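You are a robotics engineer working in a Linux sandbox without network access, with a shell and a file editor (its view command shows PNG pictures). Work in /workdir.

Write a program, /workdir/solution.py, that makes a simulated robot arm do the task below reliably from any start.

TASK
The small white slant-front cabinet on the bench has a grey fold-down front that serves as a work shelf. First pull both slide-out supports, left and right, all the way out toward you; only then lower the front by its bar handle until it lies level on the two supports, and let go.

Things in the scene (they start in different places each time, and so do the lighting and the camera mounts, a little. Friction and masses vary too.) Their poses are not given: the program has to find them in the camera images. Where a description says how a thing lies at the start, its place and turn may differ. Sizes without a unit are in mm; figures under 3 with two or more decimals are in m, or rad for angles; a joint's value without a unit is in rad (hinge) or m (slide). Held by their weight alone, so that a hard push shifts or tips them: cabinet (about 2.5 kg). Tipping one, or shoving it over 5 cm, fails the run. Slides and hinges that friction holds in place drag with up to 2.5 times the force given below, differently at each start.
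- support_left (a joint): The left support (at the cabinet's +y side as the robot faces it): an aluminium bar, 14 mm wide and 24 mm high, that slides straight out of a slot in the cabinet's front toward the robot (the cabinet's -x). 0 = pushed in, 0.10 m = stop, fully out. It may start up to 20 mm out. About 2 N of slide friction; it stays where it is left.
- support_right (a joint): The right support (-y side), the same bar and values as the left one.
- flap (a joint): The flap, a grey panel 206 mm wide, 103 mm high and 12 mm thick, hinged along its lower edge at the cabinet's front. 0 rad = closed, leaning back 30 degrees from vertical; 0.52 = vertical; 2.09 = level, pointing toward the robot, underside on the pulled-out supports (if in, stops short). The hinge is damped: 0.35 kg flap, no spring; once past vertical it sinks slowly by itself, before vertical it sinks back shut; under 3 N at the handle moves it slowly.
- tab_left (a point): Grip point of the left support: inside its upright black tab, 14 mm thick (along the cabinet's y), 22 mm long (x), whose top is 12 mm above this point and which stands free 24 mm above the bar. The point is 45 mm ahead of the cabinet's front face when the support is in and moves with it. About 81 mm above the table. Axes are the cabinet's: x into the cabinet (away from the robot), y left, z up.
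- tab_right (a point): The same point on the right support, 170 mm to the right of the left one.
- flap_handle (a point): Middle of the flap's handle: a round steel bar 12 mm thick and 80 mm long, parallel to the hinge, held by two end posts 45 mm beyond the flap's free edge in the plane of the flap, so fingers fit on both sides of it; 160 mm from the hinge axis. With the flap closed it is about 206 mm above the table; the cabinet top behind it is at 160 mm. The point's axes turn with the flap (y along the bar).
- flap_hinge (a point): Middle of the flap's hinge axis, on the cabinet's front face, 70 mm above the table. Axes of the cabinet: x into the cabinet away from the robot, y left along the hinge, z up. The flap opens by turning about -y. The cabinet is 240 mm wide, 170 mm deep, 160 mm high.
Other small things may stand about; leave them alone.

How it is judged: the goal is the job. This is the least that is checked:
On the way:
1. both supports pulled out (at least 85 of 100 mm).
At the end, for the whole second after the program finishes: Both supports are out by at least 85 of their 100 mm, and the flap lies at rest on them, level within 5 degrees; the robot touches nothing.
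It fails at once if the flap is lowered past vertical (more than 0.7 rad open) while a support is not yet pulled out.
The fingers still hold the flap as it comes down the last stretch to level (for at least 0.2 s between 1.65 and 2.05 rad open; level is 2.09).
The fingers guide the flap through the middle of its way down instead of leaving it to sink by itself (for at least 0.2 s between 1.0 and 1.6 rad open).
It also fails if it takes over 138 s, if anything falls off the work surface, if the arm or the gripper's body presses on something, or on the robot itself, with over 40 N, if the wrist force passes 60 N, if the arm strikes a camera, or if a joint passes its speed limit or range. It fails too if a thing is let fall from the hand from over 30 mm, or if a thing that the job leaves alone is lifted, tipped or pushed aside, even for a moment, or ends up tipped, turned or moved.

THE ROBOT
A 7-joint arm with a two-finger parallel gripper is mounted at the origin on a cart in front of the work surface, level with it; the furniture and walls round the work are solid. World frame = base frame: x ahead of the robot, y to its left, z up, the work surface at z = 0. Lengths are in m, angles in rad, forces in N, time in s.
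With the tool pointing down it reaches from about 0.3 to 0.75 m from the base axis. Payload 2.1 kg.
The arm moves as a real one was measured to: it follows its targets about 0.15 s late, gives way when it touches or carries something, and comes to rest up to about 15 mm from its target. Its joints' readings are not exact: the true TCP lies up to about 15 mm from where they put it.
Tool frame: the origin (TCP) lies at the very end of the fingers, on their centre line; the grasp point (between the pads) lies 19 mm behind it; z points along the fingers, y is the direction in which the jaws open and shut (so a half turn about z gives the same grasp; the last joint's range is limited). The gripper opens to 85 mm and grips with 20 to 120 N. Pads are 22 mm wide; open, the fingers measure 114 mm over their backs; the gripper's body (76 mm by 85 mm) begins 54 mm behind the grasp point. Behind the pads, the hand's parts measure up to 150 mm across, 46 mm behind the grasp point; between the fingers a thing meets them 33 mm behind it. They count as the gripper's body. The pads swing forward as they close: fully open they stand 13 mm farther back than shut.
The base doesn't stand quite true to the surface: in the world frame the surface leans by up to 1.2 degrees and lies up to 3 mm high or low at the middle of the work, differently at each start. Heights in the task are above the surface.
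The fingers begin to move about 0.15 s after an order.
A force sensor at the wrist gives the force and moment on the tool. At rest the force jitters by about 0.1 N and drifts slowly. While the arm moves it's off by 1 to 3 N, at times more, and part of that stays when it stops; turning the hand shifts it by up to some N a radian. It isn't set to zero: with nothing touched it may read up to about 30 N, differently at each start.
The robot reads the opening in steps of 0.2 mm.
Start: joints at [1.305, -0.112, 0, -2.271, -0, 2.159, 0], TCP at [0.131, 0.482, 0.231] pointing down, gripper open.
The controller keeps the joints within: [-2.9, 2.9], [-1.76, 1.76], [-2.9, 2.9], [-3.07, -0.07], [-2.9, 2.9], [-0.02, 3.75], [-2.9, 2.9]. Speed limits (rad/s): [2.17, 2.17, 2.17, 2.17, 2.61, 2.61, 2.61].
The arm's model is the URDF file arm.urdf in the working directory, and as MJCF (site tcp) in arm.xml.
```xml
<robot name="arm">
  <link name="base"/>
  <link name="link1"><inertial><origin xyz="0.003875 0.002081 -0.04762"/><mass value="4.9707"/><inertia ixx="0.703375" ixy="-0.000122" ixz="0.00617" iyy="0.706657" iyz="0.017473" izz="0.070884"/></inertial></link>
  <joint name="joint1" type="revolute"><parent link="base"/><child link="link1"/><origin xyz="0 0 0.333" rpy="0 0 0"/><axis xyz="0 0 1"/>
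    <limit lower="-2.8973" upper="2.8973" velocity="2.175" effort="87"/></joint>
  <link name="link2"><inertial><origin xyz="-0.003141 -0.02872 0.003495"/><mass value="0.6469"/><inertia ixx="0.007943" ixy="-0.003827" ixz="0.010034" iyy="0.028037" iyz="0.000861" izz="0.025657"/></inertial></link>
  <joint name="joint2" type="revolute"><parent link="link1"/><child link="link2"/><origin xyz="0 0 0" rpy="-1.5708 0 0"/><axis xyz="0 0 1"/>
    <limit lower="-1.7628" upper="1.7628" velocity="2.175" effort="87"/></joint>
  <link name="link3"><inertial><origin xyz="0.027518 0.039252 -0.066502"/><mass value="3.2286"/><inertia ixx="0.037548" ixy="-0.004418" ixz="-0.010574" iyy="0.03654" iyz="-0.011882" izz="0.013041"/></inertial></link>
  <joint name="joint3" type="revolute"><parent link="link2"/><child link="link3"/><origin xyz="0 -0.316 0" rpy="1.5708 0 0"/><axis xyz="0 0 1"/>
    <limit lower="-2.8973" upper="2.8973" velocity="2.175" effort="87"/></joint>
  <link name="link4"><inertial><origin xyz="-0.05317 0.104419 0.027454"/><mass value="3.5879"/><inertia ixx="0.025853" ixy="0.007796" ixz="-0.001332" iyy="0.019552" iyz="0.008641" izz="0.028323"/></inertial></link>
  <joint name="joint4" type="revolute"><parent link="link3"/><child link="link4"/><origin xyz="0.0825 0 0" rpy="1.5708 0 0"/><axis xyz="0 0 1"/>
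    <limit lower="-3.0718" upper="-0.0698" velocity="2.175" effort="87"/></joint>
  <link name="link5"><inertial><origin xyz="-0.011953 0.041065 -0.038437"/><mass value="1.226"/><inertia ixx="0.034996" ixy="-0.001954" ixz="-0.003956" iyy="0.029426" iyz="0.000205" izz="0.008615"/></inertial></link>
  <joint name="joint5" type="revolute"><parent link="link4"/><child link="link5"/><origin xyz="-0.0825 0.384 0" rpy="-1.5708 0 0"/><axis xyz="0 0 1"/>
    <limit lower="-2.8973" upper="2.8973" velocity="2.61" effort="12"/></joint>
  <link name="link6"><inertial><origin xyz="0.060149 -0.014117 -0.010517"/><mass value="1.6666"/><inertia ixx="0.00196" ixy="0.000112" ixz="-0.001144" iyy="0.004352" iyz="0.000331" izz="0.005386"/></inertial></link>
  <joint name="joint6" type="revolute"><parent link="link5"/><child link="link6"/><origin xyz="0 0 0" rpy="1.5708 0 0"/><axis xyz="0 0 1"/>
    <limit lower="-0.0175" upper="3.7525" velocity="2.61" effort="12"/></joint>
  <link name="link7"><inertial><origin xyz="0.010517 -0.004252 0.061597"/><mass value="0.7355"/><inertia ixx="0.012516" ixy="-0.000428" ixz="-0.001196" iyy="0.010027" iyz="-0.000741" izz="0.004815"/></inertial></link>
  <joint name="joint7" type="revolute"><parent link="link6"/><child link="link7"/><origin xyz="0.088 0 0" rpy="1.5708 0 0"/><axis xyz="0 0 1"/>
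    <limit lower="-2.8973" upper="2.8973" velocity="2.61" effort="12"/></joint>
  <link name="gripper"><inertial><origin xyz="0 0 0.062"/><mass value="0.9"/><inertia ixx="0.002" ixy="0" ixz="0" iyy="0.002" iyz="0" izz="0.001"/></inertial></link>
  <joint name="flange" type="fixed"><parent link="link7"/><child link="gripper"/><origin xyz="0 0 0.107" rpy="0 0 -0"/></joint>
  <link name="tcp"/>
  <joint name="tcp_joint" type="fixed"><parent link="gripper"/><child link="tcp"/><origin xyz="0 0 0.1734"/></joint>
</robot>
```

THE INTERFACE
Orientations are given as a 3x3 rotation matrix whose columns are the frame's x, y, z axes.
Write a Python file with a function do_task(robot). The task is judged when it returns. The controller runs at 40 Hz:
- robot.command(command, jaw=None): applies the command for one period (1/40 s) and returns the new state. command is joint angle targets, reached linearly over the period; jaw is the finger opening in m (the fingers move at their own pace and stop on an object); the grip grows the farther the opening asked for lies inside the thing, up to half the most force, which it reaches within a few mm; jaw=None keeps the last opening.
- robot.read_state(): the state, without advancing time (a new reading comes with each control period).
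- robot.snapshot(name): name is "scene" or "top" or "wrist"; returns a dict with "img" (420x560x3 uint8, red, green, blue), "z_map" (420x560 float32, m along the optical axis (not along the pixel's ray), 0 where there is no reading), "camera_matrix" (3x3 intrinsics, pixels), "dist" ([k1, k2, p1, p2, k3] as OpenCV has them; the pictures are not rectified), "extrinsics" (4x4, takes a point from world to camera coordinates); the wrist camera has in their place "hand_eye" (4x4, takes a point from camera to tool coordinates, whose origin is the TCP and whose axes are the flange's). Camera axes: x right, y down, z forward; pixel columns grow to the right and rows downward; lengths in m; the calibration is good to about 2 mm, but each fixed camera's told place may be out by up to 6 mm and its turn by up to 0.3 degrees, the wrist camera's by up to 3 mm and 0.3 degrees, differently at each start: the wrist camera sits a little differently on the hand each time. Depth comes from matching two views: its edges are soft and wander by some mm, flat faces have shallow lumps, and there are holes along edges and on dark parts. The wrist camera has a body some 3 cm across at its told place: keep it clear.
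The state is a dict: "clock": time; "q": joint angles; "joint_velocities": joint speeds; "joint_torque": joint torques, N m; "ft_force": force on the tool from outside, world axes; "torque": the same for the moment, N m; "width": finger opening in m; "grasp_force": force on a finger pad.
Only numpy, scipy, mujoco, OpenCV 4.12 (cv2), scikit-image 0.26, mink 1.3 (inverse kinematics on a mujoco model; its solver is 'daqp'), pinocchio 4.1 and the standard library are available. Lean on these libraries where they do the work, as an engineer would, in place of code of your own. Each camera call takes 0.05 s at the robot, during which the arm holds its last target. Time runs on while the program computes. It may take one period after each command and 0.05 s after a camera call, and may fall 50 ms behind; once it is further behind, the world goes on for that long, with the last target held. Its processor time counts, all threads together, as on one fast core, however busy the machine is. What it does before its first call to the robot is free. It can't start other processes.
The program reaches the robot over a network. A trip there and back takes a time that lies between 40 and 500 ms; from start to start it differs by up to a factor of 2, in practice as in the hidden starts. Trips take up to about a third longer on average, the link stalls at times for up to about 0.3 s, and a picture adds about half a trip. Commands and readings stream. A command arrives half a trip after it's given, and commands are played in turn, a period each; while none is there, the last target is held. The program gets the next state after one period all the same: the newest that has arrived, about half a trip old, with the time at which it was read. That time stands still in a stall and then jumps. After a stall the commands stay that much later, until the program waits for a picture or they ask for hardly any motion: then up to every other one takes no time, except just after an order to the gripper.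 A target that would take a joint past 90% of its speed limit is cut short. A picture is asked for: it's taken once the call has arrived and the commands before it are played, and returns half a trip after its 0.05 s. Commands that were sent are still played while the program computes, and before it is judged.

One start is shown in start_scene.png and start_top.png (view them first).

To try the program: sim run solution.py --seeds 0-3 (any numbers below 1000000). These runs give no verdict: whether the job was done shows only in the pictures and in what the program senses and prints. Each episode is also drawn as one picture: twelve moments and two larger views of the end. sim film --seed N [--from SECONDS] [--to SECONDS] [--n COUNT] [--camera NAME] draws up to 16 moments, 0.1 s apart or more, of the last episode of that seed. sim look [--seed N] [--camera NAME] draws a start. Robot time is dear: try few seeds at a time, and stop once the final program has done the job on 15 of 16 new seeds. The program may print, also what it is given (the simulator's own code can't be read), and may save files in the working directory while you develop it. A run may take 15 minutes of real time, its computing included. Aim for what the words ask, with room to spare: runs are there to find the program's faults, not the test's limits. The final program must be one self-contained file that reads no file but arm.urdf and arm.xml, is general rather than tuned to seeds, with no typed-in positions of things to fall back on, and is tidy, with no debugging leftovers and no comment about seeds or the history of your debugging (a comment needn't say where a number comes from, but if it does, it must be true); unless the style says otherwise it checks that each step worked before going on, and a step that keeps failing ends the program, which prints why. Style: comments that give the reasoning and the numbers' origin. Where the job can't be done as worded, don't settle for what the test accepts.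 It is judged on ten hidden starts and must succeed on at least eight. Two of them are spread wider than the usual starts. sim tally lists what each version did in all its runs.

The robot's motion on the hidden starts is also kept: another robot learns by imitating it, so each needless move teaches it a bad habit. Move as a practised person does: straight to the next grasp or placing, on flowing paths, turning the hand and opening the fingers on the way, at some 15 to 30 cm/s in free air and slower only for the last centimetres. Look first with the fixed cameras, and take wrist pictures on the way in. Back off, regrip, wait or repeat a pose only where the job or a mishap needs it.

View /workdir/start_scene.png

View /workdir/start_top.png

```bash
cd /workdir; ls -la; cat arm.xml; sim --help; sim run --help; sim look --help; sim film --help; nproc
```

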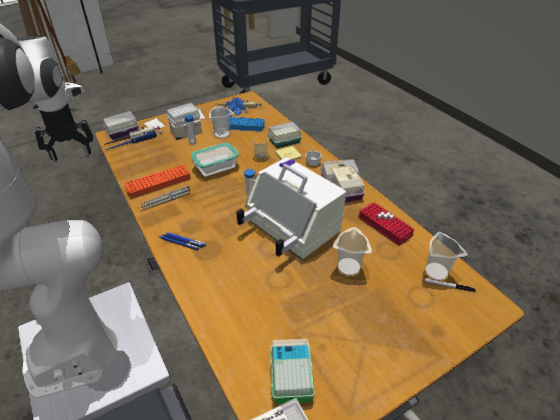

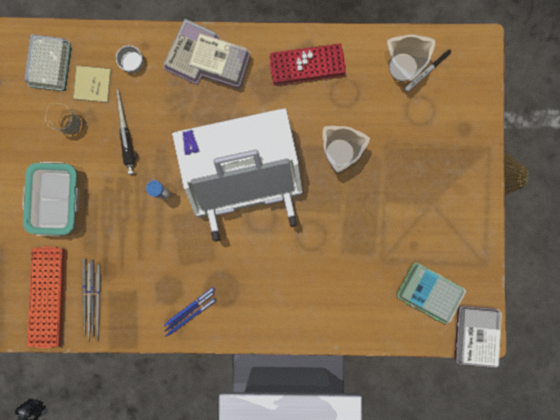

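```text
total 672
drwxr-xr-x  3 agent agent   4096 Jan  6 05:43 .
drwxr-xr-x 23 root  root    4096 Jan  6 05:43 ..
-rw-r--r--  1 agent agent   3563 Jan  1  1970 arm.urdf
-rw-r--r--  1 agent agent   2535 Jan  1  1970 arm.xml
drwxr-xr-x  2 agent agent   4096 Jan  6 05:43 pics
-rw-r--r--  1 agent agent 311380 Jan  1  1970 start_scene.png
-rw-r--r--  1 agent agent 350330 Jan  1  1970 start_top.png
<mujoco model="arm">
  <compiler angle="radian" eulerseq="XYZ"/>
  <worldbody>
    <body name="link1" pos="0 0 0.333" euler="0 0 0">
      <joint name="joint1" axis="0 0 1" range="-2.8973 2.8973" armature="0.135"/>
      <inertial pos="0.003875 0.002081 -0.04762" mass="4.9707" fullinertia="0.703375 0.706657 0.070884 -0.000122 0.00617 0.017473"/>
      <body name="link2" pos="0 0 0" euler="-1.5708 0 0">
        <joint name="joint2" axis="0 0 1" range="-1.7628 1.7628" armature="0.271"/>
        <inertial pos="-0.003141 -0.02872 0.003495" mass="0.6469" fullinertia="0.007943 0.028037 0.025657 -0.003827 0.010034 0.000861"/>
        <body name="link3" pos="0 -0.316 0" euler="1.5708 0 0">
          <joint name="joint3" axis="0 0 1" range="-2.8973 2.8973" armature="0.0984"/>
          <inertial pos="0.027518 0.039252 -0.066502" mass="3.2286" fullinertia="0.037548 0.03654 0.013041 -0.004418 -0.010574 -0.011882"/>
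          <body name="link4" pos="0.0825 0 0" euler="1.5708 0 0">
            <joint name="joint4" axis="0 0 1" range="-3.0718 -0.0698" armature="0.0771"/>
            <inertial pos="-0.05317 0.104419 0.027454" mass="3.5879" fullinertia="0.025853 0.019552 0.028323 0.007796 -0.001332 0.008641"/>
            <body name="link5" pos="-0.0825 0.384 0" euler="-1.5708 0 0">
              <joint name="joint5" axis="0 0 1" range="-2.8973 2.8973" armature="0.0378"/>
              <inertial pos="-0.011953 0.041065 -0.038437" mass="1.226" fullinertia="0.034996 0.029426 0.008615 -0.001954 -0.003956 0.000205"/>
              <body name="link6" pos="0 0 0" euler="1.5708 0 0">
                <joint name="joint6" axis="0 0 1" range="-0.0175 3.7525" armature="0.0402"/>
                <inertial pos="0.060149 -0.014117 -0.010517" mass="1.6666" fullinertia="0.00196 0.004352 0.005386 0.000112 -0.001144 0.000331"/>
                <body name="link7" pos="0.088 0 0" euler="1.5708 0 0">
                  <joint name="joint7" axis="0 0 1" range="-2.8973 2.8973" armature="0.0228"/>
                  <inertial pos="0.010517 -0.004252 0.061597" mass="0.7355" fullinertia="0.012516 0.010027 0.004815 -0.000428 -0.001196 -0.000741"/>
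                  <body name="gripper" pos="0 0 0.107" euler="0 0 -0">
                    <inertial pos="0 0 0.062" mass="0.9" diaginertia="0.002 0.002 0.001"/>
                    <site name="tcp" pos="0 0 0.1734"/>
                  </body>
                </body>
              </body>
            </body>
          </body>
        </body>
      </body>
    </body>
  </worldbody>
</mujoco>usage: sim [-h] {run,look,film,tally} ...

positional arguments:
  {run,look,film,tally}

options:
  -h, --help            show this help message and exit
usage: sim run [-h] [--seeds SEEDS] [--film] program

positional arguments:
  program

options:
  -h, --help     show this help message and exit
  --seeds SEEDS
  --film
usage: sim look [-h] [--seed SEED] [--camera CAMERA]

options:
  -h, --help       show this help message and exit
  --seed SEED
  --camera CAMERA
usage: sim film [-h] [--seed SEED] [--from START] [--to STOP] [--n N]
                [--camera CAMERA]

options:
  -h, --help       show this help message and exit
  --seed SEED
  --from START
  --to STOP
  --n N
  --camera CAMERA
4
```

```bash
cd /workdir; mkdir -p dev; cat > cap.py <<'E'
import numpy as np, pickle, time, os
def do_task(robot):
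    s=robot.read_state(); d={'state':s}
    print(s)
    for n in ('scene','top','wrist'):
        d[n]=robot.snapshot(n); print(n, robot.read_state()['clock'])
    d['top2']=robot.snapshot('top')
    np.set_printoptions(precision=4,suppress=True)
    for n in ('scene','top','wrist'):
        print({k:v for k,v in d[n].items() if k not in('img','z_map')})
    tag='%06d'%(int(d['top']['img'].sum())%1000000)
    print('tag',tag)
    pickle.dump(d,open(f'dev/cap_{tag}.pkl','wb'))
E
time sim run cap.py --seeds 0-7; ls dev pics
```

```text
seed 0: ran (3.61 s)
  peaks (forces smoothed over 0.04 s; joint_speed as a share of its limit): {'wrist_N': 0.04, 'joint_speed': 0.0}
  printed:
    {'clock': 0.0, 'q': array([ 1.30499867e+00, -1.07166130e-01,  3.04408698e-06, -2.27012531e+00,
           -2.25259938e-07,  2.15932791e+00,  2.74921843e-06]), 'joint_velocities': array([-0.00057773, -0.00071989, -0.00053304, -0.00017831,  0.00017258,
            0.00215815,  0.00023922]), 'joint_torque': array([-1.11078192e-01, -2.73923419e+01, -1.96877936e-01,  2.28202617e+01,
            5.67593963e-01,  2.52853695e+00, -1.89041925e-02]), 'ft_force': array([  4.39500465,   8.55920492, -14.34381272]), 'torque': array([ 0.22753482, -0.27685622, -0.09906222]), 'grasp_force': 0.0, 'width': 0.08532}
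    scene 0.4
    top 0.9917
    wrist 1.575
    {'camera_matrix': array([[419.116 ,   0.    , 281.9962],
           [  0.    , 419.116 , 215.9247],
           [  0.    ,   0.    ,   1.    ]]), 'dist': array([-0.0942,  0.    ,  0.    ,  0.    ,  0.    ]), 'extrinsics': array([[ 0.8464, -0.5316, -0.0314, -0.4497],
           [-0.3777, -0.5577, -0.7392,  0.3192],
           [ 0.3754,  0.6375, -0.6728,  0.9814],
           [ 0.    ,  0.    ,  0.    ,  1.    ]])}
    {'camera_matrix': array([[655.7819,   0.    , 282.2021],
           [  0.    , 655.7819, 217.9084],
           [  0.    ,   0.    ,   1.    ]]), 'dist': array([0.0765, 0.    , 0.    , 0.    , 0.    ]), 'extrinsics': array([[ 0.0027, -1.    , -0.0095,  0.0228],
           [-0.9978, -0.002 , -0.0658,  0.57  ],
           [ 0.0658,  0.0097, -0.9978,  1.4423],
           [ 0.    ,  0.    ,  0.    ,  1.    ]])}
    {'camera_matrix': array([[304.0436,   0.    , 279.1859],
           [  0.    , 304.0436, 214.1422],
           [  0.    ,   0.    ,   1.    ]]), 'dist': array([-0.0298,  0.    ,  0.    ,  0.    ,  0.    ]), 'hand_eye': array([[ 0.0001,  0.9468,  0.322 , -0.0838],
           [-1.    , -0.0001,  0.0006,  0.0122],
           [ 0.0006, -0.322 ,  0.9468, -0.1428],
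           [ 0.    ,  0.    ,  0.    ,  1.    ]])}
    tag 237618
seed 1: ran (3.1 s)
  peaks (forces smoothed over 0.04 s; joint_speed as a share of its limit): {'wrist_N': 0.03, 'joint_speed': 0.0}
  printed:
    {'clock': 0.0, 'q': array([ 1.30504216e+00, -1.07136030e-01,  4.58028369e-06, -2.27012141e+00,
            3.08410588e-07,  2.15934303e+00, -5.78086318e-07]), 'joint_velocities': array([-5.16441941e-04, -7.57959953e-04,  9.39836185e-04, -7.36530295e-04,
           -6.25985782e-05,  1.16456720e-03,  6.16581480e-04]), 'joint_torque': array([-4.66483737e-01, -2.69656247e+01, -5.67132289e-01,  2.29994280e+01,
            5.96989897e-01,  2.57474667e+00, -1.72590555e-02]), 'ft_force': array([ 1.30555179, -8.07988109, -3.69659142]), 'torque': array([-0.09020865,  0.01017618, -0.08467535]), 'grasp_force': 0.0, 'width': 0.08532}
    scene 0.3083
    top 0.7667
    wrist 1.2083
    {'camera_matrix': array([[419.116 ,   0.    , 281.9962],
           [  0.    , 419.116 , 215.9247],
           [  0.    ,   0.    ,   1.    ]]), 'dist': array([-0.0942,  0.    ,  0.    ,  0.    ,  0.    ]), 'extrinsics': array([[ 0.8474, -0.5307, -0.016 , -0.473 ],
           [-0.3723, -0.5725, -0.7305,  0.3395],
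           [ 0.3785,  0.625 , -0.6827,  0.9613],
           [ 0.    ,  0.    ,  0.    ,  1.    ]])}
    {'camera_matrix': array([[655.7819,   0.    , 282.2021],
           [  0.    , 655.7819, 217.9084],
           [  0.    ,   0.    ,   1.    ]]), 'dist': array([0.0765, 0.    , 0.    , 0.    , 0.    ]), 'extrinsics': array([[-0.0192, -0.9998,  0.0072,  0.0163],
           [-0.9995,  0.019 , -0.0252,  0.5338],
           [ 0.025 , -0.0077, -0.9997,  1.4577],
           [ 0.    ,  0.    ,  0.    ,  1.    ]])}
    {'camera_matrix': array([[304.0436,   0.    , 279.1859],
           [  0.    , 304.0436, 214.1422],
           [  0.    ,   0.    ,   1.    ]]), 'dist': array([-0.0298,  0.    ,  0.    ,  0.    ,  0.    ]), 'hand_eye': array([[ 0.0001,  0.9468,  0.322 , -0.0838],
           [-1.    , -0.0001,  0.0006,  0.0122],
           [ 0.0006, -0.322 ,  0.9468, -0.1428],
           [ 0.    ,  0.    ,  0.    ,  1.    ]])}
    tag 875726
seed 2: ran (3.23 s)
  peaks (forces smoothed over 0.04 s; joint_speed as a share of its limit): {'wrist_N': 0.04, 'joint_speed': 0.0}
  printed:
    {'clock': 0.0, 'q': array([ 1.30500255e+00, -1.07170699e-01,  1.59234640e-06, -2.27012672e+00,
           -1.71940481e-06,  2.15933273e+00,  5.33558392e-07]), 'joint_velocities': array([ 5.32979057e-04,  2.13227820e-04,  6.78982345e-04,  2.38220858e-05,
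            5.31390532e-04,  5.75838680e-04, -1.37424186e-04]), 'joint_torque': array([-2.72799313e-02, -2.74791537e+01, -1.36477951e-01,  2.27859545e+01,
            5.75132675e-01,  2.52250381e+00, -5.16969728e-02]), 'ft_force': array([ -0.32760176,  -3.14459566, -12.28821983]), 'torque': array([ 0.09208488,  0.18283206, -0.05167818]), 'grasp_force': 0.0, 'width': 0.08532}
    scene 0.3083
    top 0.7667
    wrist 1.2333
    {'camera_matrix': array([[419.116 ,   0.    , 281.9962],
           [  0.    , 419.116 , 215.9247],
           [  0.    ,   0.    ,   1.    ]]), 'dist': array([-0.0942,  0.    ,  0.    ,  0.    ,  0.    ]), 'extrinsics': array([[ 0.8531, -0.5218, -0.0013, -0.4649],
           [-0.3521, -0.5738, -0.7394,  0.3018],
           [ 0.3851,  0.6312, -0.6732,  0.9823],
           [ 0.    ,  0.    ,  0.    ,  1.    ]])}
    {'camera_matrix': array([[655.7819,   0.    , 282.2021],
           [  0.    , 655.7819, 217.9084],
           [  0.    ,   0.    ,   1.    ]]), 'dist': array([0.0765, 0.    , 0.    , 0.    , 0.    ]), 'extrinsics': array([[-0.0294, -0.9994, -0.0187,  0.0288],
           [-0.9973,  0.0306, -0.0666,  0.5529],
           [ 0.0672,  0.0167, -0.9976,  1.4635],
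           [ 0.    ,  0.    ,  0.    ,  1.    ]])}
    {'camera_matrix': array([[304.0436,   0.    , 279.1859],
           [  0.    , 304.0436, 214.1422],
           [  0.    ,   0.    ,   1.    ]]), 'dist': array([-0.0298,  0.    ,  0.    ,  0.    ,  0.    ]), 'hand_eye': array([[ 0.0001,  0.9468,  0.322 , -0.0838],
           [-1.    , -0.0001,  0.0006,  0.0122],
           [ 0.0006, -0.322 ,  0.9468, -0.1428],
           [ 0.    ,  0.    ,  0.    ,  1.    ]])}
    tag 902961
seed 3: ran (3.32 s)
  peaks (forces smoothed over 0.04 s; joint_speed as a share of its limit): {'wrist_N': 0.03, 'joint_speed': 0.0}
  printed:
    {'clock': 0.0, 'q': array([ 1.30500111e+00, -1.07165341e-01, -1.81117114e-07, -2.27012701e+00,
            2.80217768e-06,  2.15933233e+00,  8.93711530e-07]), 'joint_velocities': array([-3.01042391e-05,  1.75071325e-04, -4.34670738e-04, -8.23209788e-04,
           -3.05660365e-04, -5.15922428e-04,  1.57767762e-04]), 'joint_torque': array([ 4.71675075e-01, -2.73767203e+01,  3.89527790e-01,  2.27896676e+01,
            5.80370659e-01,  2.54724258e+00, -1.47092212e-02]), 'ft_force': array([ 4.01571287, -0.06096992,  0.28746732]), 'torque': array([-0.00312265, -0.05928099, -0.0376894 ]), 'grasp_force': 0.0, 'width': 0.08532}
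    scene 0.3667
    top 0.8583
    wrist 1.3083
    {'camera_matrix': array([[419.116 ,   0.    , 281.9962],
           [  0.    , 419.116 , 215.9247],
           [  0.    ,   0.    ,   1.    ]]), 'dist': array([-0.0942,  0.    ,  0.    ,  0.    ,  0.    ]), 'extrinsics': array([[ 0.8694, -0.493 ,  0.0346, -0.4652],
           [-0.3058, -0.5916, -0.746 ,  0.3002],
           [ 0.3882,  0.638 , -0.665 ,  0.97  ],
           [ 0.    ,  0.    ,  0.    ,  1.    ]])}
    {'camera_matrix': array([[655.7819,   0.    , 282.2021],
           [  0.    , 655.7819, 217.9084],
           [  0.    ,   0.    ,   1.    ]]), 'dist': array([0.0765, 0.    , 0.    , 0.    , 0.    ]), 'extrinsics': array([[-0.0124, -0.9999, -0.0091,  0.0183],
           [-0.9975,  0.013 , -0.0692,  0.5468],
           [ 0.0693,  0.0082, -0.9976,  1.4547],
           [ 0.    ,  0.    ,  0.    ,  1.    ]])}
    {'camera_matrix': array([[304.0436,   0.    , 279.1859],
           [  0.    , 304.0436, 214.1422],
           [  0.    ,   0.    ,   1.    ]]), 'dist': array([-0.0298,  0.    ,  0.    ,  0.    ,  0.    ]), 'hand_eye': array([[ 0.0001,  0.9468,  0.322 , -0.0838],
           [-1.    , -0.0001,  0.0006,  0.0122],
           [ 0.0006, -0.322 ,  0.9468, -0.1428],
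           [ 0.    ,  0.    ,  0.    ,  1.    ]])}
    tag 076300
seed 4: ran (3.54 s)
  peaks (forces smoothed over 0.04 s; joint_speed as a share of its limit): {'wrist_N': 0.05, 'joint_speed': 0.0}
  printed:
    {'clock': 0.0, 'q': array([ 1.30502381e+00, -1.07134510e-01,  9.40176413e-07, -2.27011927e+00,
            7.49699847e-07,  2.15934322e+00, -2.88061730e-06]), 'joint_velocities': array([-8.30611584e-05,  8.33692365e-06,  1.06806154e-04,  6.80493460e-04,
            5.81737525e-04,  4.07399372e-04, -1.04683637e-06]), 'joint_torque': array([ -0.31643777, -26.99278858,  -0.45154539,  22.98062937,
             0.56607621,   2.60722729,  -0.05720131]), 'ft_force': array([-9.94337201, -0.79086866, -3.03115848]), 'torque': array([ 0.02826465,  0.29919083, -0.09920421]), 'grasp_force': 0.0, 'width': 0.08532}
    scene 0.35
    top 1.0
    wrist 1.5917
    {'camera_matrix': array([[419.116 ,   0.    , 281.9962],
           [  0.    , 419.116 , 215.9247],
           [  0.    ,   0.    ,   1.    ]]), 'dist': array([-0.0942,  0.    ,  0.    ,  0.    ,  0.    ]), 'extrinsics': array([[ 0.8496, -0.5274, -0.0059, -0.4694],
           [-0.3758, -0.5973, -0.7085,  0.3217],
           [ 0.3701,  0.6042, -0.7057,  0.9865],
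           [ 0.    ,  0.    ,  0.    ,  1.    ]])}
    {'camera_matrix': array([[655.7819,   0.    , 282.2021],
           [  0.    , 655.7819, 217.9084],
           [  0.    ,   0.    ,   1.    ]]), 'dist': array([0.0765, 0.    , 0.    , 0.    , 0.    ]), 'extrinsics': array([[-0.0328, -0.9994,  0.0103,  0.0202],
           [-0.9979,  0.0322, -0.0569,  0.5744],
           [ 0.0565, -0.0121, -0.9983,  1.4398],
           [ 0.    ,  0.    ,  0.    ,  1.    ]])}
    {'camera_matrix': array([[304.0436,   0.    , 279.1859],
           [  0.    , 304.0436, 214.1422],
           [  0.    ,   0.    ,   1.    ]]), 'dist': array([-0.0298,  0.    ,  0.    ,  0.    ,  0.    ]), 'hand_eye': array([[ 0.0001,  0.9468,  0.322 , -0.0838],
           [-1.    , -0.0001,  0.0006,  0.0122],
           [ 0.0006, -0.322 ,  0.9468, -0.1428],
           [ 0.    ,  0.    ,  0.    ,  1.    ]])}
    tag 292693
seed 5: ran (3.3 s)
  peaks (forces smoothed over 0.04 s; joint_speed as a share of its limit): {'wrist_N': 0.04, 'joint_speed': 0.0}
  printed:
    {'clock': 0.0, 'q': array([ 1.30500100e+00, -1.07176230e-01,  6.71285427e-07, -2.27013011e+00,
            1.02616513e-06,  2.15932730e+00, -3.29070988e-06]), 'joint_velocities': array([-0.00022389, -0.00043753,  0.0003717 ,  0.00024668,  0.00032316,
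           -0.00045079, -0.0004424 ]), 'joint_torque': array([-1.23600731e-01, -2.75627920e+01, -2.34832228e-01,  2.27235676e+01,
            5.53201522e-01,  2.51021784e+00, -6.72762836e-03]), 'ft_force': array([  2.00521868, -10.08428917,  -1.95494009]), 'torque': array([-0.58310514, -0.19386887,  0.42970631]), 'grasp_force': 0.0, 'width': 0.08532}
    scene 0.4667
    top 0.9417
    wrist 1.4167
    {'camera_matrix': array([[419.116 ,   0.    , 281.9962],
           [  0.    , 419.116 , 215.9247],
           [  0.    ,   0.    ,   1.    ]]), 'dist': array([-0.0942,  0.    ,  0.    ,  0.    ,  0.    ]), 'extrinsics': array([[ 0.8361, -0.5483, -0.0206, -0.4629],
           [-0.3721, -0.539 , -0.7557,  0.3559],
           [ 0.4032,  0.6395, -0.6546,  0.942 ],
           [ 0.    ,  0.    ,  0.    ,  1.    ]])}
    {'camera_matrix': array([[655.7819,   0.    , 282.2021],
           [  0.    , 655.7819, 217.9084],
           [  0.    ,   0.    ,   1.    ]]), 'dist': array([0.0765, 0.    , 0.    , 0.    , 0.    ]), 'extrinsics': array([[-0.0199, -0.9997, -0.0147,  0.0194],
           [-0.9971,  0.0209, -0.0737,  0.5593],
           [ 0.074 ,  0.0132, -0.9972,  1.4579],
           [ 0.    ,  0.    ,  0.    ,  1.    ]])}
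    {'camera_matrix': array([[304.0436,   0.    , 279.1859],
           [  0.    , 304.0436, 214.1422],
           [  0.    ,   0.    ,   1.    ]]), 'dist': array([-0.0298,  0.    ,  0.    ,  0.    ,  0.    ]), 'hand_eye': array([[ 0.0001,  0.9468,  0.322 , -0.0838],
           [-1.    , -0.0001,  0.0006,  0.0122],
           [ 0.0006, -0.322 ,  0.9468, -0.1428],
           [ 0.    ,  0.    ,  0.    ,  1.    ]])}
    tag 189460
seed 6: ran (3.95 s)
  peaks (forces smoothed over 0.04 s; joint_speed as a share of its limit): {'wrist_N': 0.04, 'joint_speed': 0.0}
  printed:
    {'clock': 0.0, 'q': array([ 1.30503635e+00, -1.07146572e-01,  3.31905237e-06, -2.27012190e+00,
           -2.23081347e-06,  2.15934029e+00, -2.88595195e-07]), 'joint_velocities': array([ 1.47436376e-04, -7.24626686e-04,  8.27120596e-05, -1.21007748e-04,
            3.72830170e-04, -4.35718132e-04, -1.03563944e-04]), 'joint_torque': array([ -0.39986039, -27.09145103,  -0.5435976 ,  22.92417764,
             0.54375847,   2.56985446,  -0.03850485]), 'ft_force': array([-4.51414026, 11.35461537,  1.27323514]), 'torque': array([0.29989891, 0.10723915, 0.1081512 ]), 'grasp_force': 0.0, 'width': 0.08532}
    scene 0.4167
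    top 0.95
    wrist 1.7583
    {'camera_matrix': array([[419.116 ,   0.    , 281.9962],
           [  0.    , 419.116 , 215.9247],
           [  0.    ,   0.    ,   1.    ]]), 'dist': array([-0.0942,  0.    ,  0.    ,  0.    ,  0.    ]), 'extrinsics': array([[ 0.844 , -0.5356, -0.0282, -0.4612],
           [-0.3864, -0.5708, -0.7245,  0.3559],
           [ 0.3719,  0.6224, -0.6887,  0.9774],
           [ 0.    ,  0.    ,  0.    ,  1.    ]])}
    {'camera_matrix': array([[655.7819,   0.    , 282.2021],
           [  0.    , 655.7819, 217.9084],
           [  0.    ,   0.    ,   1.    ]]), 'dist': array([0.0765, 0.    , 0.    , 0.    , 0.    ]), 'extrinsics': array([[ 0.0238, -0.9997, -0.0069, -0.0109],
           [-0.9986, -0.0235, -0.047 ,  0.5484],
           [ 0.0468,  0.008 , -0.9989,  1.4766],
           [ 0.    ,  0.    ,  0.    ,  1.    ]])}
    {'camera_matrix': array([[304.0436,   0.    , 279.1859],
           [  0.    , 304.0436, 214.1422],
           [  0.    ,   0.    ,   1.    ]]), 'dist': array([-0.0298,  0.    ,  0.    ,  0.    ,  0.    ]), 'hand_eye': array([[ 0.0001,  0.9468,  0.322 , -0.0838],
           [-1.    , -0.0001,  0.0006,  0.0122],
           [ 0.0006, -0.322 ,  0.9468, -0.1428],
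           [ 0.    ,  0.    ,  0.    ,  1.    ]])}
    tag 722941
seed 7: ran (3.58 s)
  peaks (forces smoothed over 0.04 s; joint_speed as a share of its limit): {'wrist_N': 0.04, 'joint_speed': 0.0}
  printed:
    {'clock': 0.0, 'q': array([ 1.30499904e+00, -1.07177141e-01,  4.96287565e-08, -2.27013167e+00,
            7.46202549e-07,  2.15932750e+00, -3.87705901e-07]), 'joint_velocities': array([ 4.77170202e-05, -3.90254698e-04,  8.16307860e-04, -4.51488638e-04,
            7.13654302e-04,  9.80929242e-04, -3.64938776e-04]), 'joint_torque': array([ 1.71970800e-01, -2.75915577e+01, -6.39663137e-03,  2.27835050e+01,
            5.58279467e-01,  2.47971642e+00, -1.75432801e-02]), 'ft_force': array([ 2.37932773, -7.98117851,  0.89708993]), 'torque': array([-0.1838573 , -0.04360523,  0.03700206]), 'grasp_force': 0.0, 'width': 0.08532}
    scene 0.4917
    top 1.025
    wrist 1.575
    {'camera_matrix': array([[419.116 ,   0.    , 281.9962],
           [  0.    , 419.116 , 215.9247],
           [  0.    ,   0.    ,   1.    ]]), 'dist': array([-0.0942,  0.    ,  0.    ,  0.    ,  0.    ]), 'extrinsics': array([[ 0.8283, -0.5602, -0.0136, -0.4629],
           [-0.3713, -0.5305, -0.762 ,  0.3409],
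           [ 0.4196,  0.6362, -0.6474,  0.9525],
           [ 0.    ,  0.    ,  0.    ,  1.    ]])}
    {'camera_matrix': array([[655.7819,   0.    , 282.2021],
           [  0.    , 655.7819, 217.9084],
           [  0.    ,   0.    ,   1.    ]]), 'dist': array([0.0765, 0.    , 0.    , 0.    , 0.    ]), 'extrinsics': array([[-0.016 , -0.9998,  0.0103, -0.0069],
           [-0.9982,  0.0154, -0.0574,  0.544 ],
           [ 0.0572, -0.0112, -0.9983,  1.4382],
           [ 0.    ,  0.    ,  0.    ,  1.    ]])}
    {'camera_matrix': array([[304.0436,   0.    , 279.1859],
           [  0.    , 304.0436, 214.1422],
           [  0.    ,   0.    ,   1.    ]]), 'dist': array([-0.0298,  0.    ,  0.    ,  0.    ,  0.    ]), 'hand_eye': array([[ 0.0001,  0.9468,  0.322 , -0.0838],
           [-1.    , -0.0001,  0.0006,  0.0122],
           [ 0.0006, -0.322 ,  0.9468, -0.1428],
           [ 0.    ,  0.    ,  0.    ,  1.    ]])}
    tag 208473
8 run
dev:
cap_076300.pkl
cap_189460.pkl
cap_208473.pkl
cap_237618.pkl
cap_292693.pkl
cap_722941.pkl
cap_875726.pkl
cap_902961.pkl

pics:

real	0m29.902s
user	0m0.036s
sys	0m0.012s
```

```bash
cd /workdir/dev; i=0; for t in 237618 875726 902961 076300 292693 189460 722941 208473; do mv cap_$t.pkl c$i.pkl; i=$((i+1)); done
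cat > v.py <<'E'
import pickle,numpy as np,cv2
def cloud(s,T=None):
    z=s['z_map'];h,w=z.shape
    uv=np.stack(np.meshgrid(np.arange(w),np.arange(h)),-1).reshape(-1,1,2).astype(np.float32)
    r=cv2.undistortPoints(uv,s['camera_matrix'],s['dist']).reshape(h,w,2)
    P=np.dstack([r*z[...,None],z])
    if T is None:T=np.linalg.inv(s['extrinsics'])
    return P@T[:3,:3].T+T[:3,3], z>0
if __name__=='__main__':
  A=[];B=[];C=[]
  for i in range(8):
    d=pickle.load(open(f'c{i}.pkl','rb'))
    A.append(d['top']['img']);B.append(d['scene']['img'])
    P,m=cloud(d['top'])
    c=cv2.applyColorMap(np.clip((P[...,2]+.02)/.25*255,0,255).astype(np.uint8),cv2.COLORMAP_TURBO)[...,::-1].copy();c[~m]=0
    C.append(c)
  for n,L in zip('ABC',(A,B,C)):
    cv2.imwrite(n+'.png',np.vstack([np.hstack(L[:4]),np.hstack(L[4:])])[...,::-1])
E
python v.py; python -c "import matplotlib; print(matplotlib.__version__)"
```

View /workdir/dev/A.png

View /workdir/dev/B.png

View /workdir/dev/C.png

```text
Traceback (most recent call last):
  File "<string>", line 1, in <module>
    import matplotlib; print(matplotlib.__version__)
    ^^^^^^^^^^^^^^^^^
ModuleNotFoundError: No module named 'matplotlib'
```

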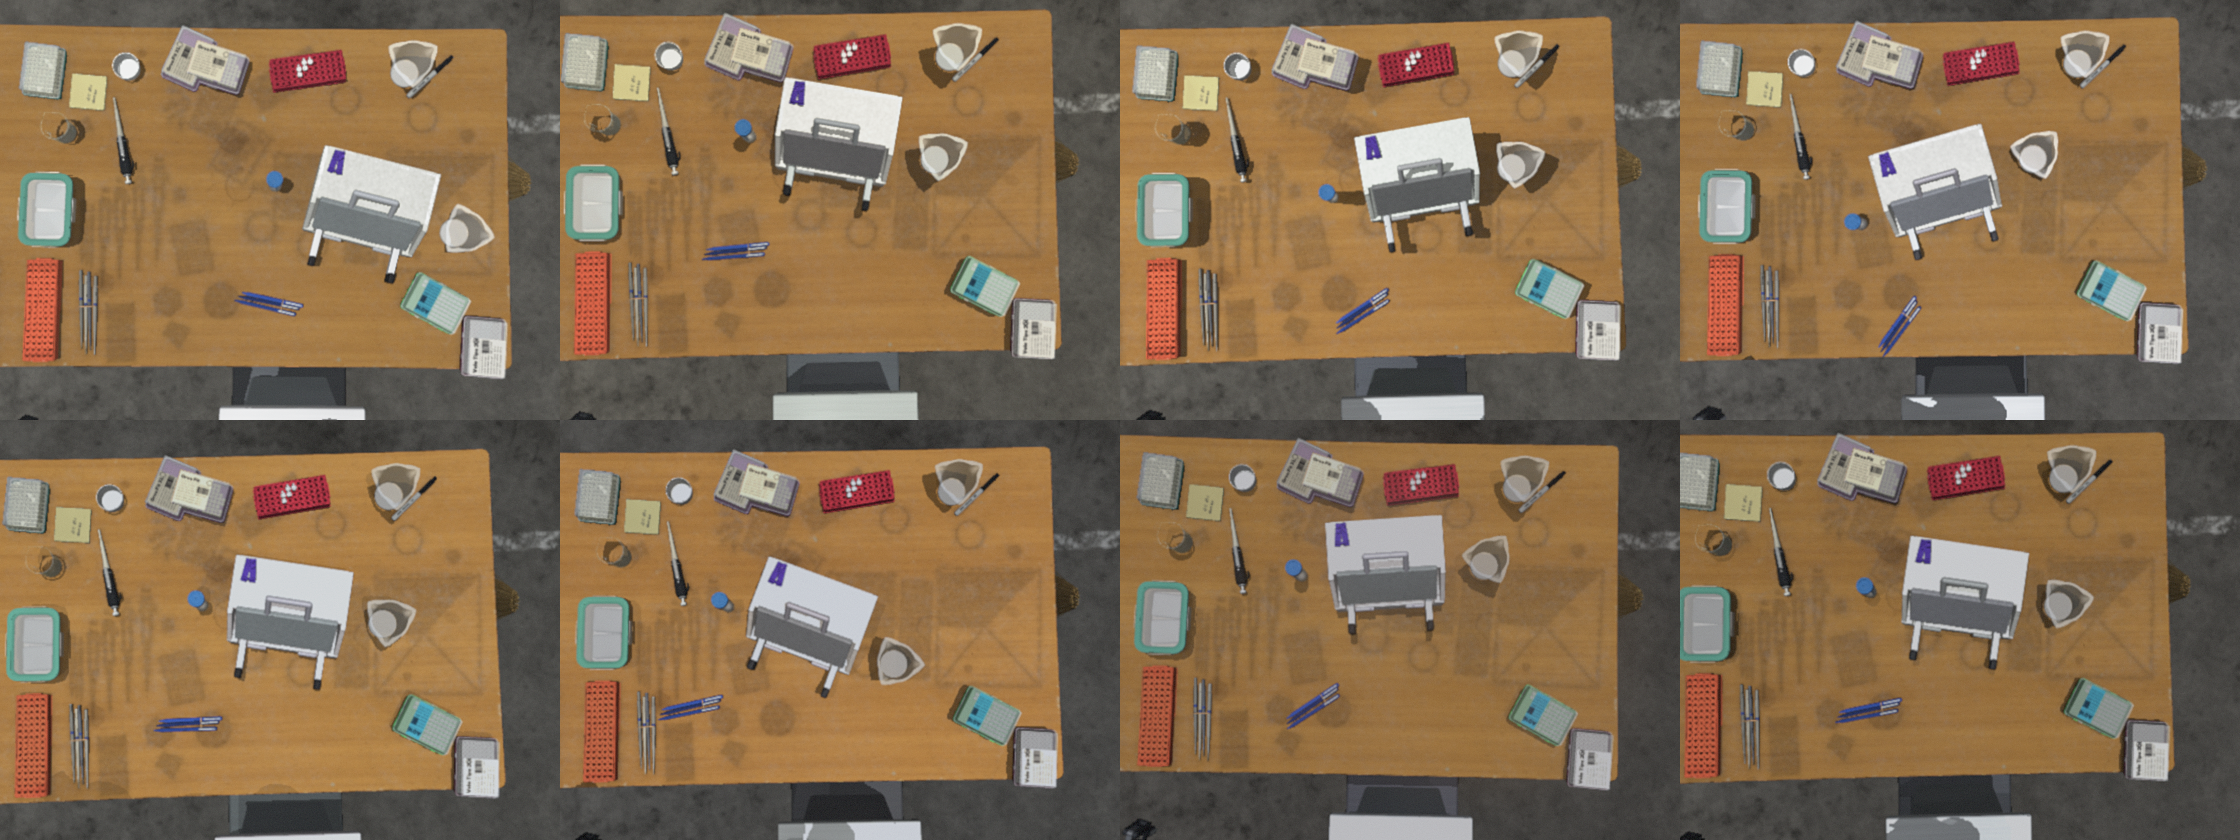

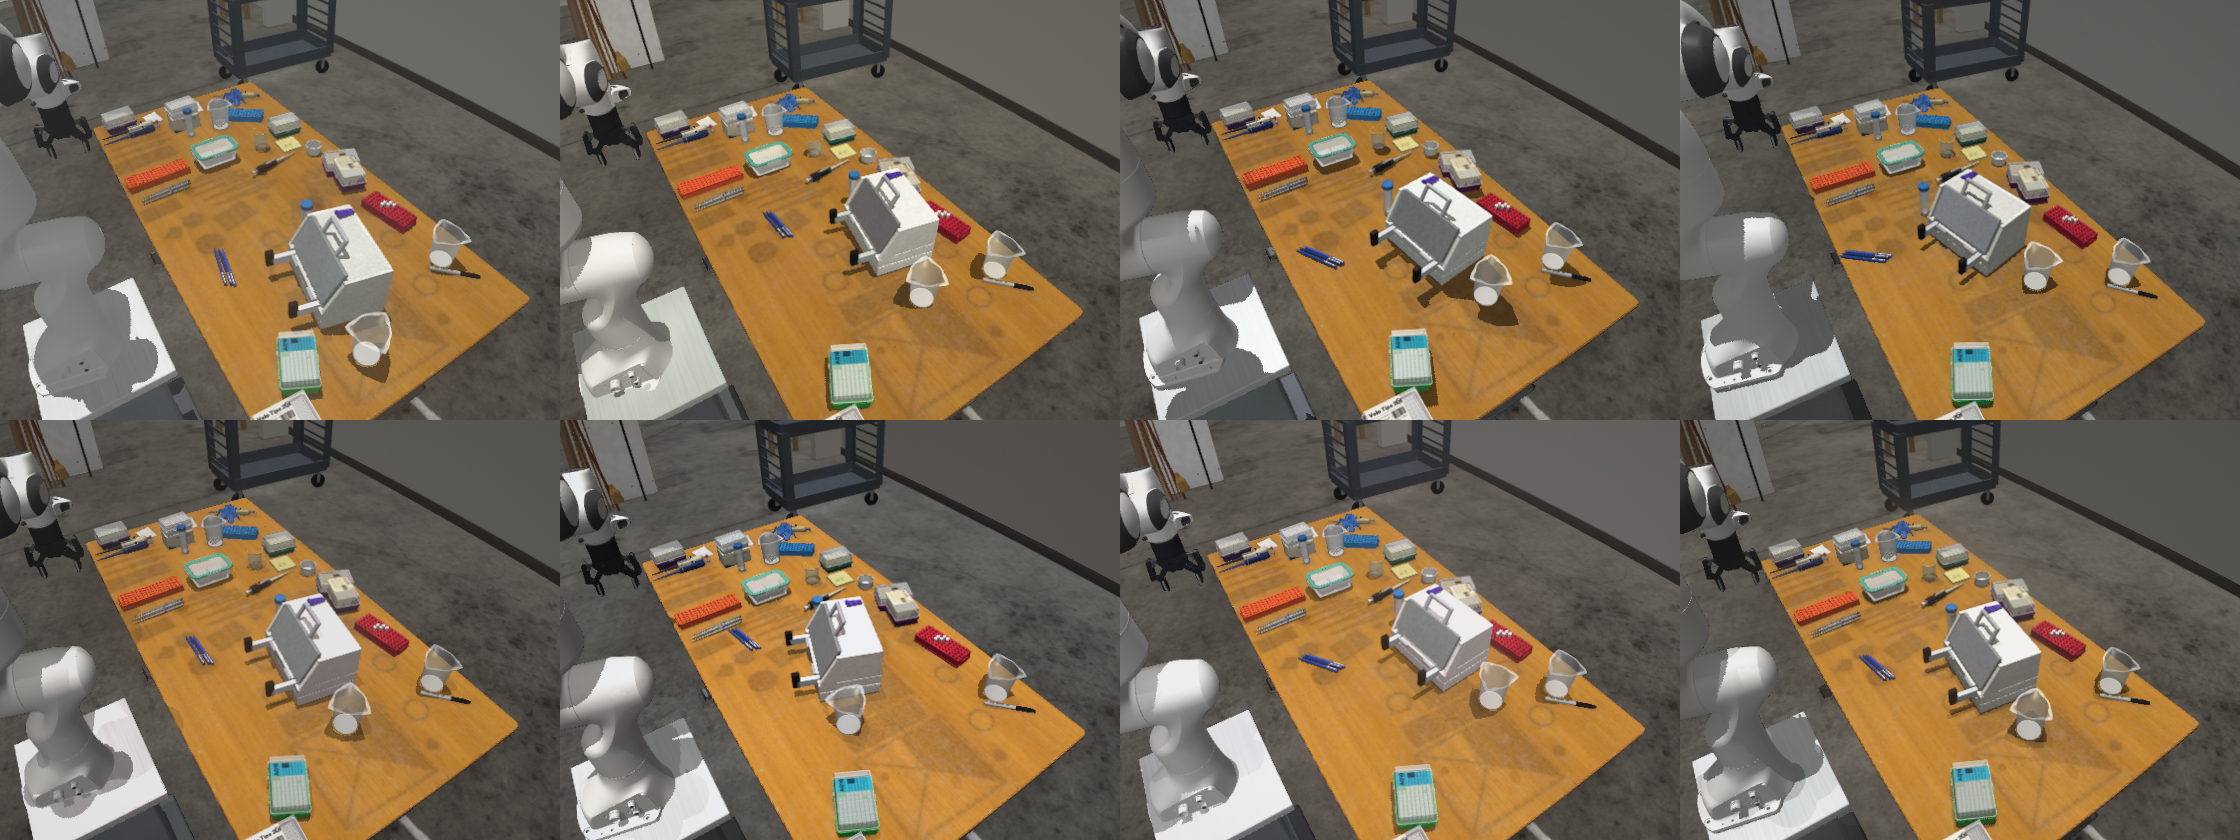

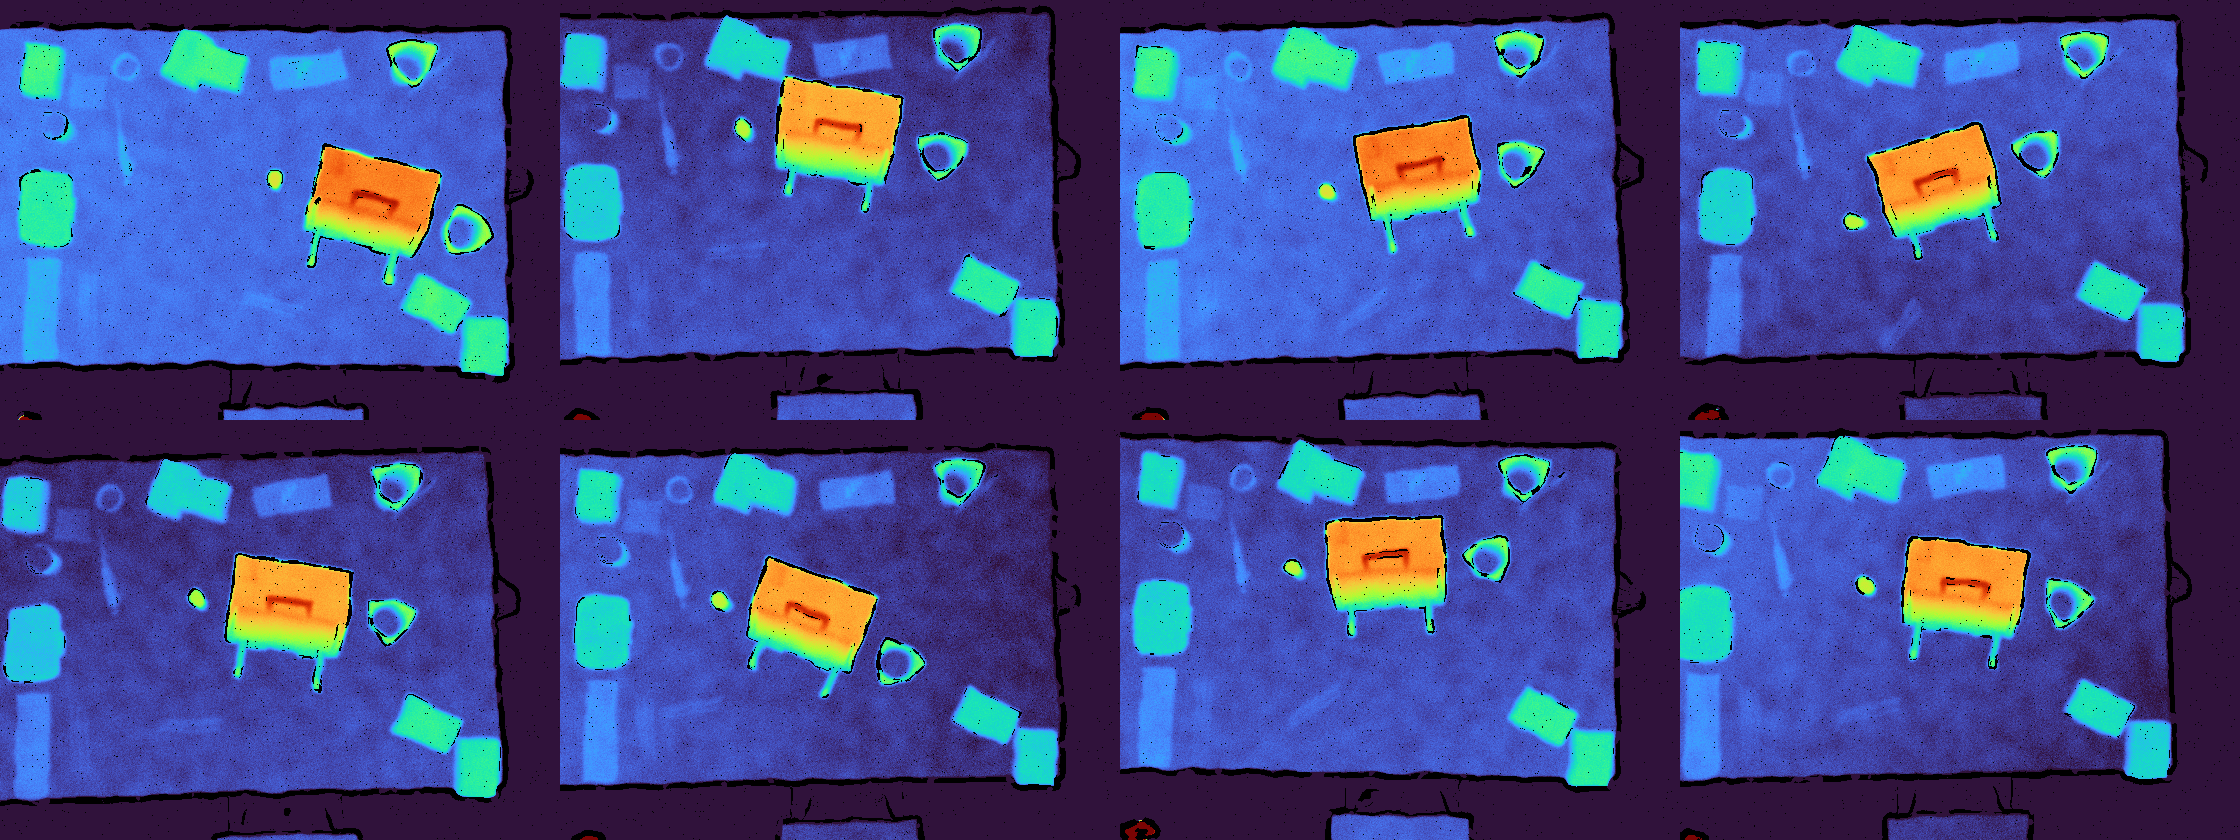

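```bash
cd /workdir/dev; cat > z.py <<'E'
from v import *
o=[]
for i,(a,b),(c,e) in((2,(300,185),(310,230)),(4,(290,200),(305,230))):
    d=pickle.load(open(f'c{i}.pkl','rb'))
    f=lambda im,x,y:cv2.resize(im[y-85:y+85,x-85:x+85],None,fx=4,fy=4,interpolation=cv2.INTER_CUBIC)
    o.append(np.hstack([f(d['top']['img'],a,b),f(d['scene']['img'],c,e),cv2.resize(d['wrist']['img'],(906,680))]))
cv2.imwrite('A.png',np.vstack(o)[...,::-1])
E
python z.py
```

View /workdir/dev/A.png

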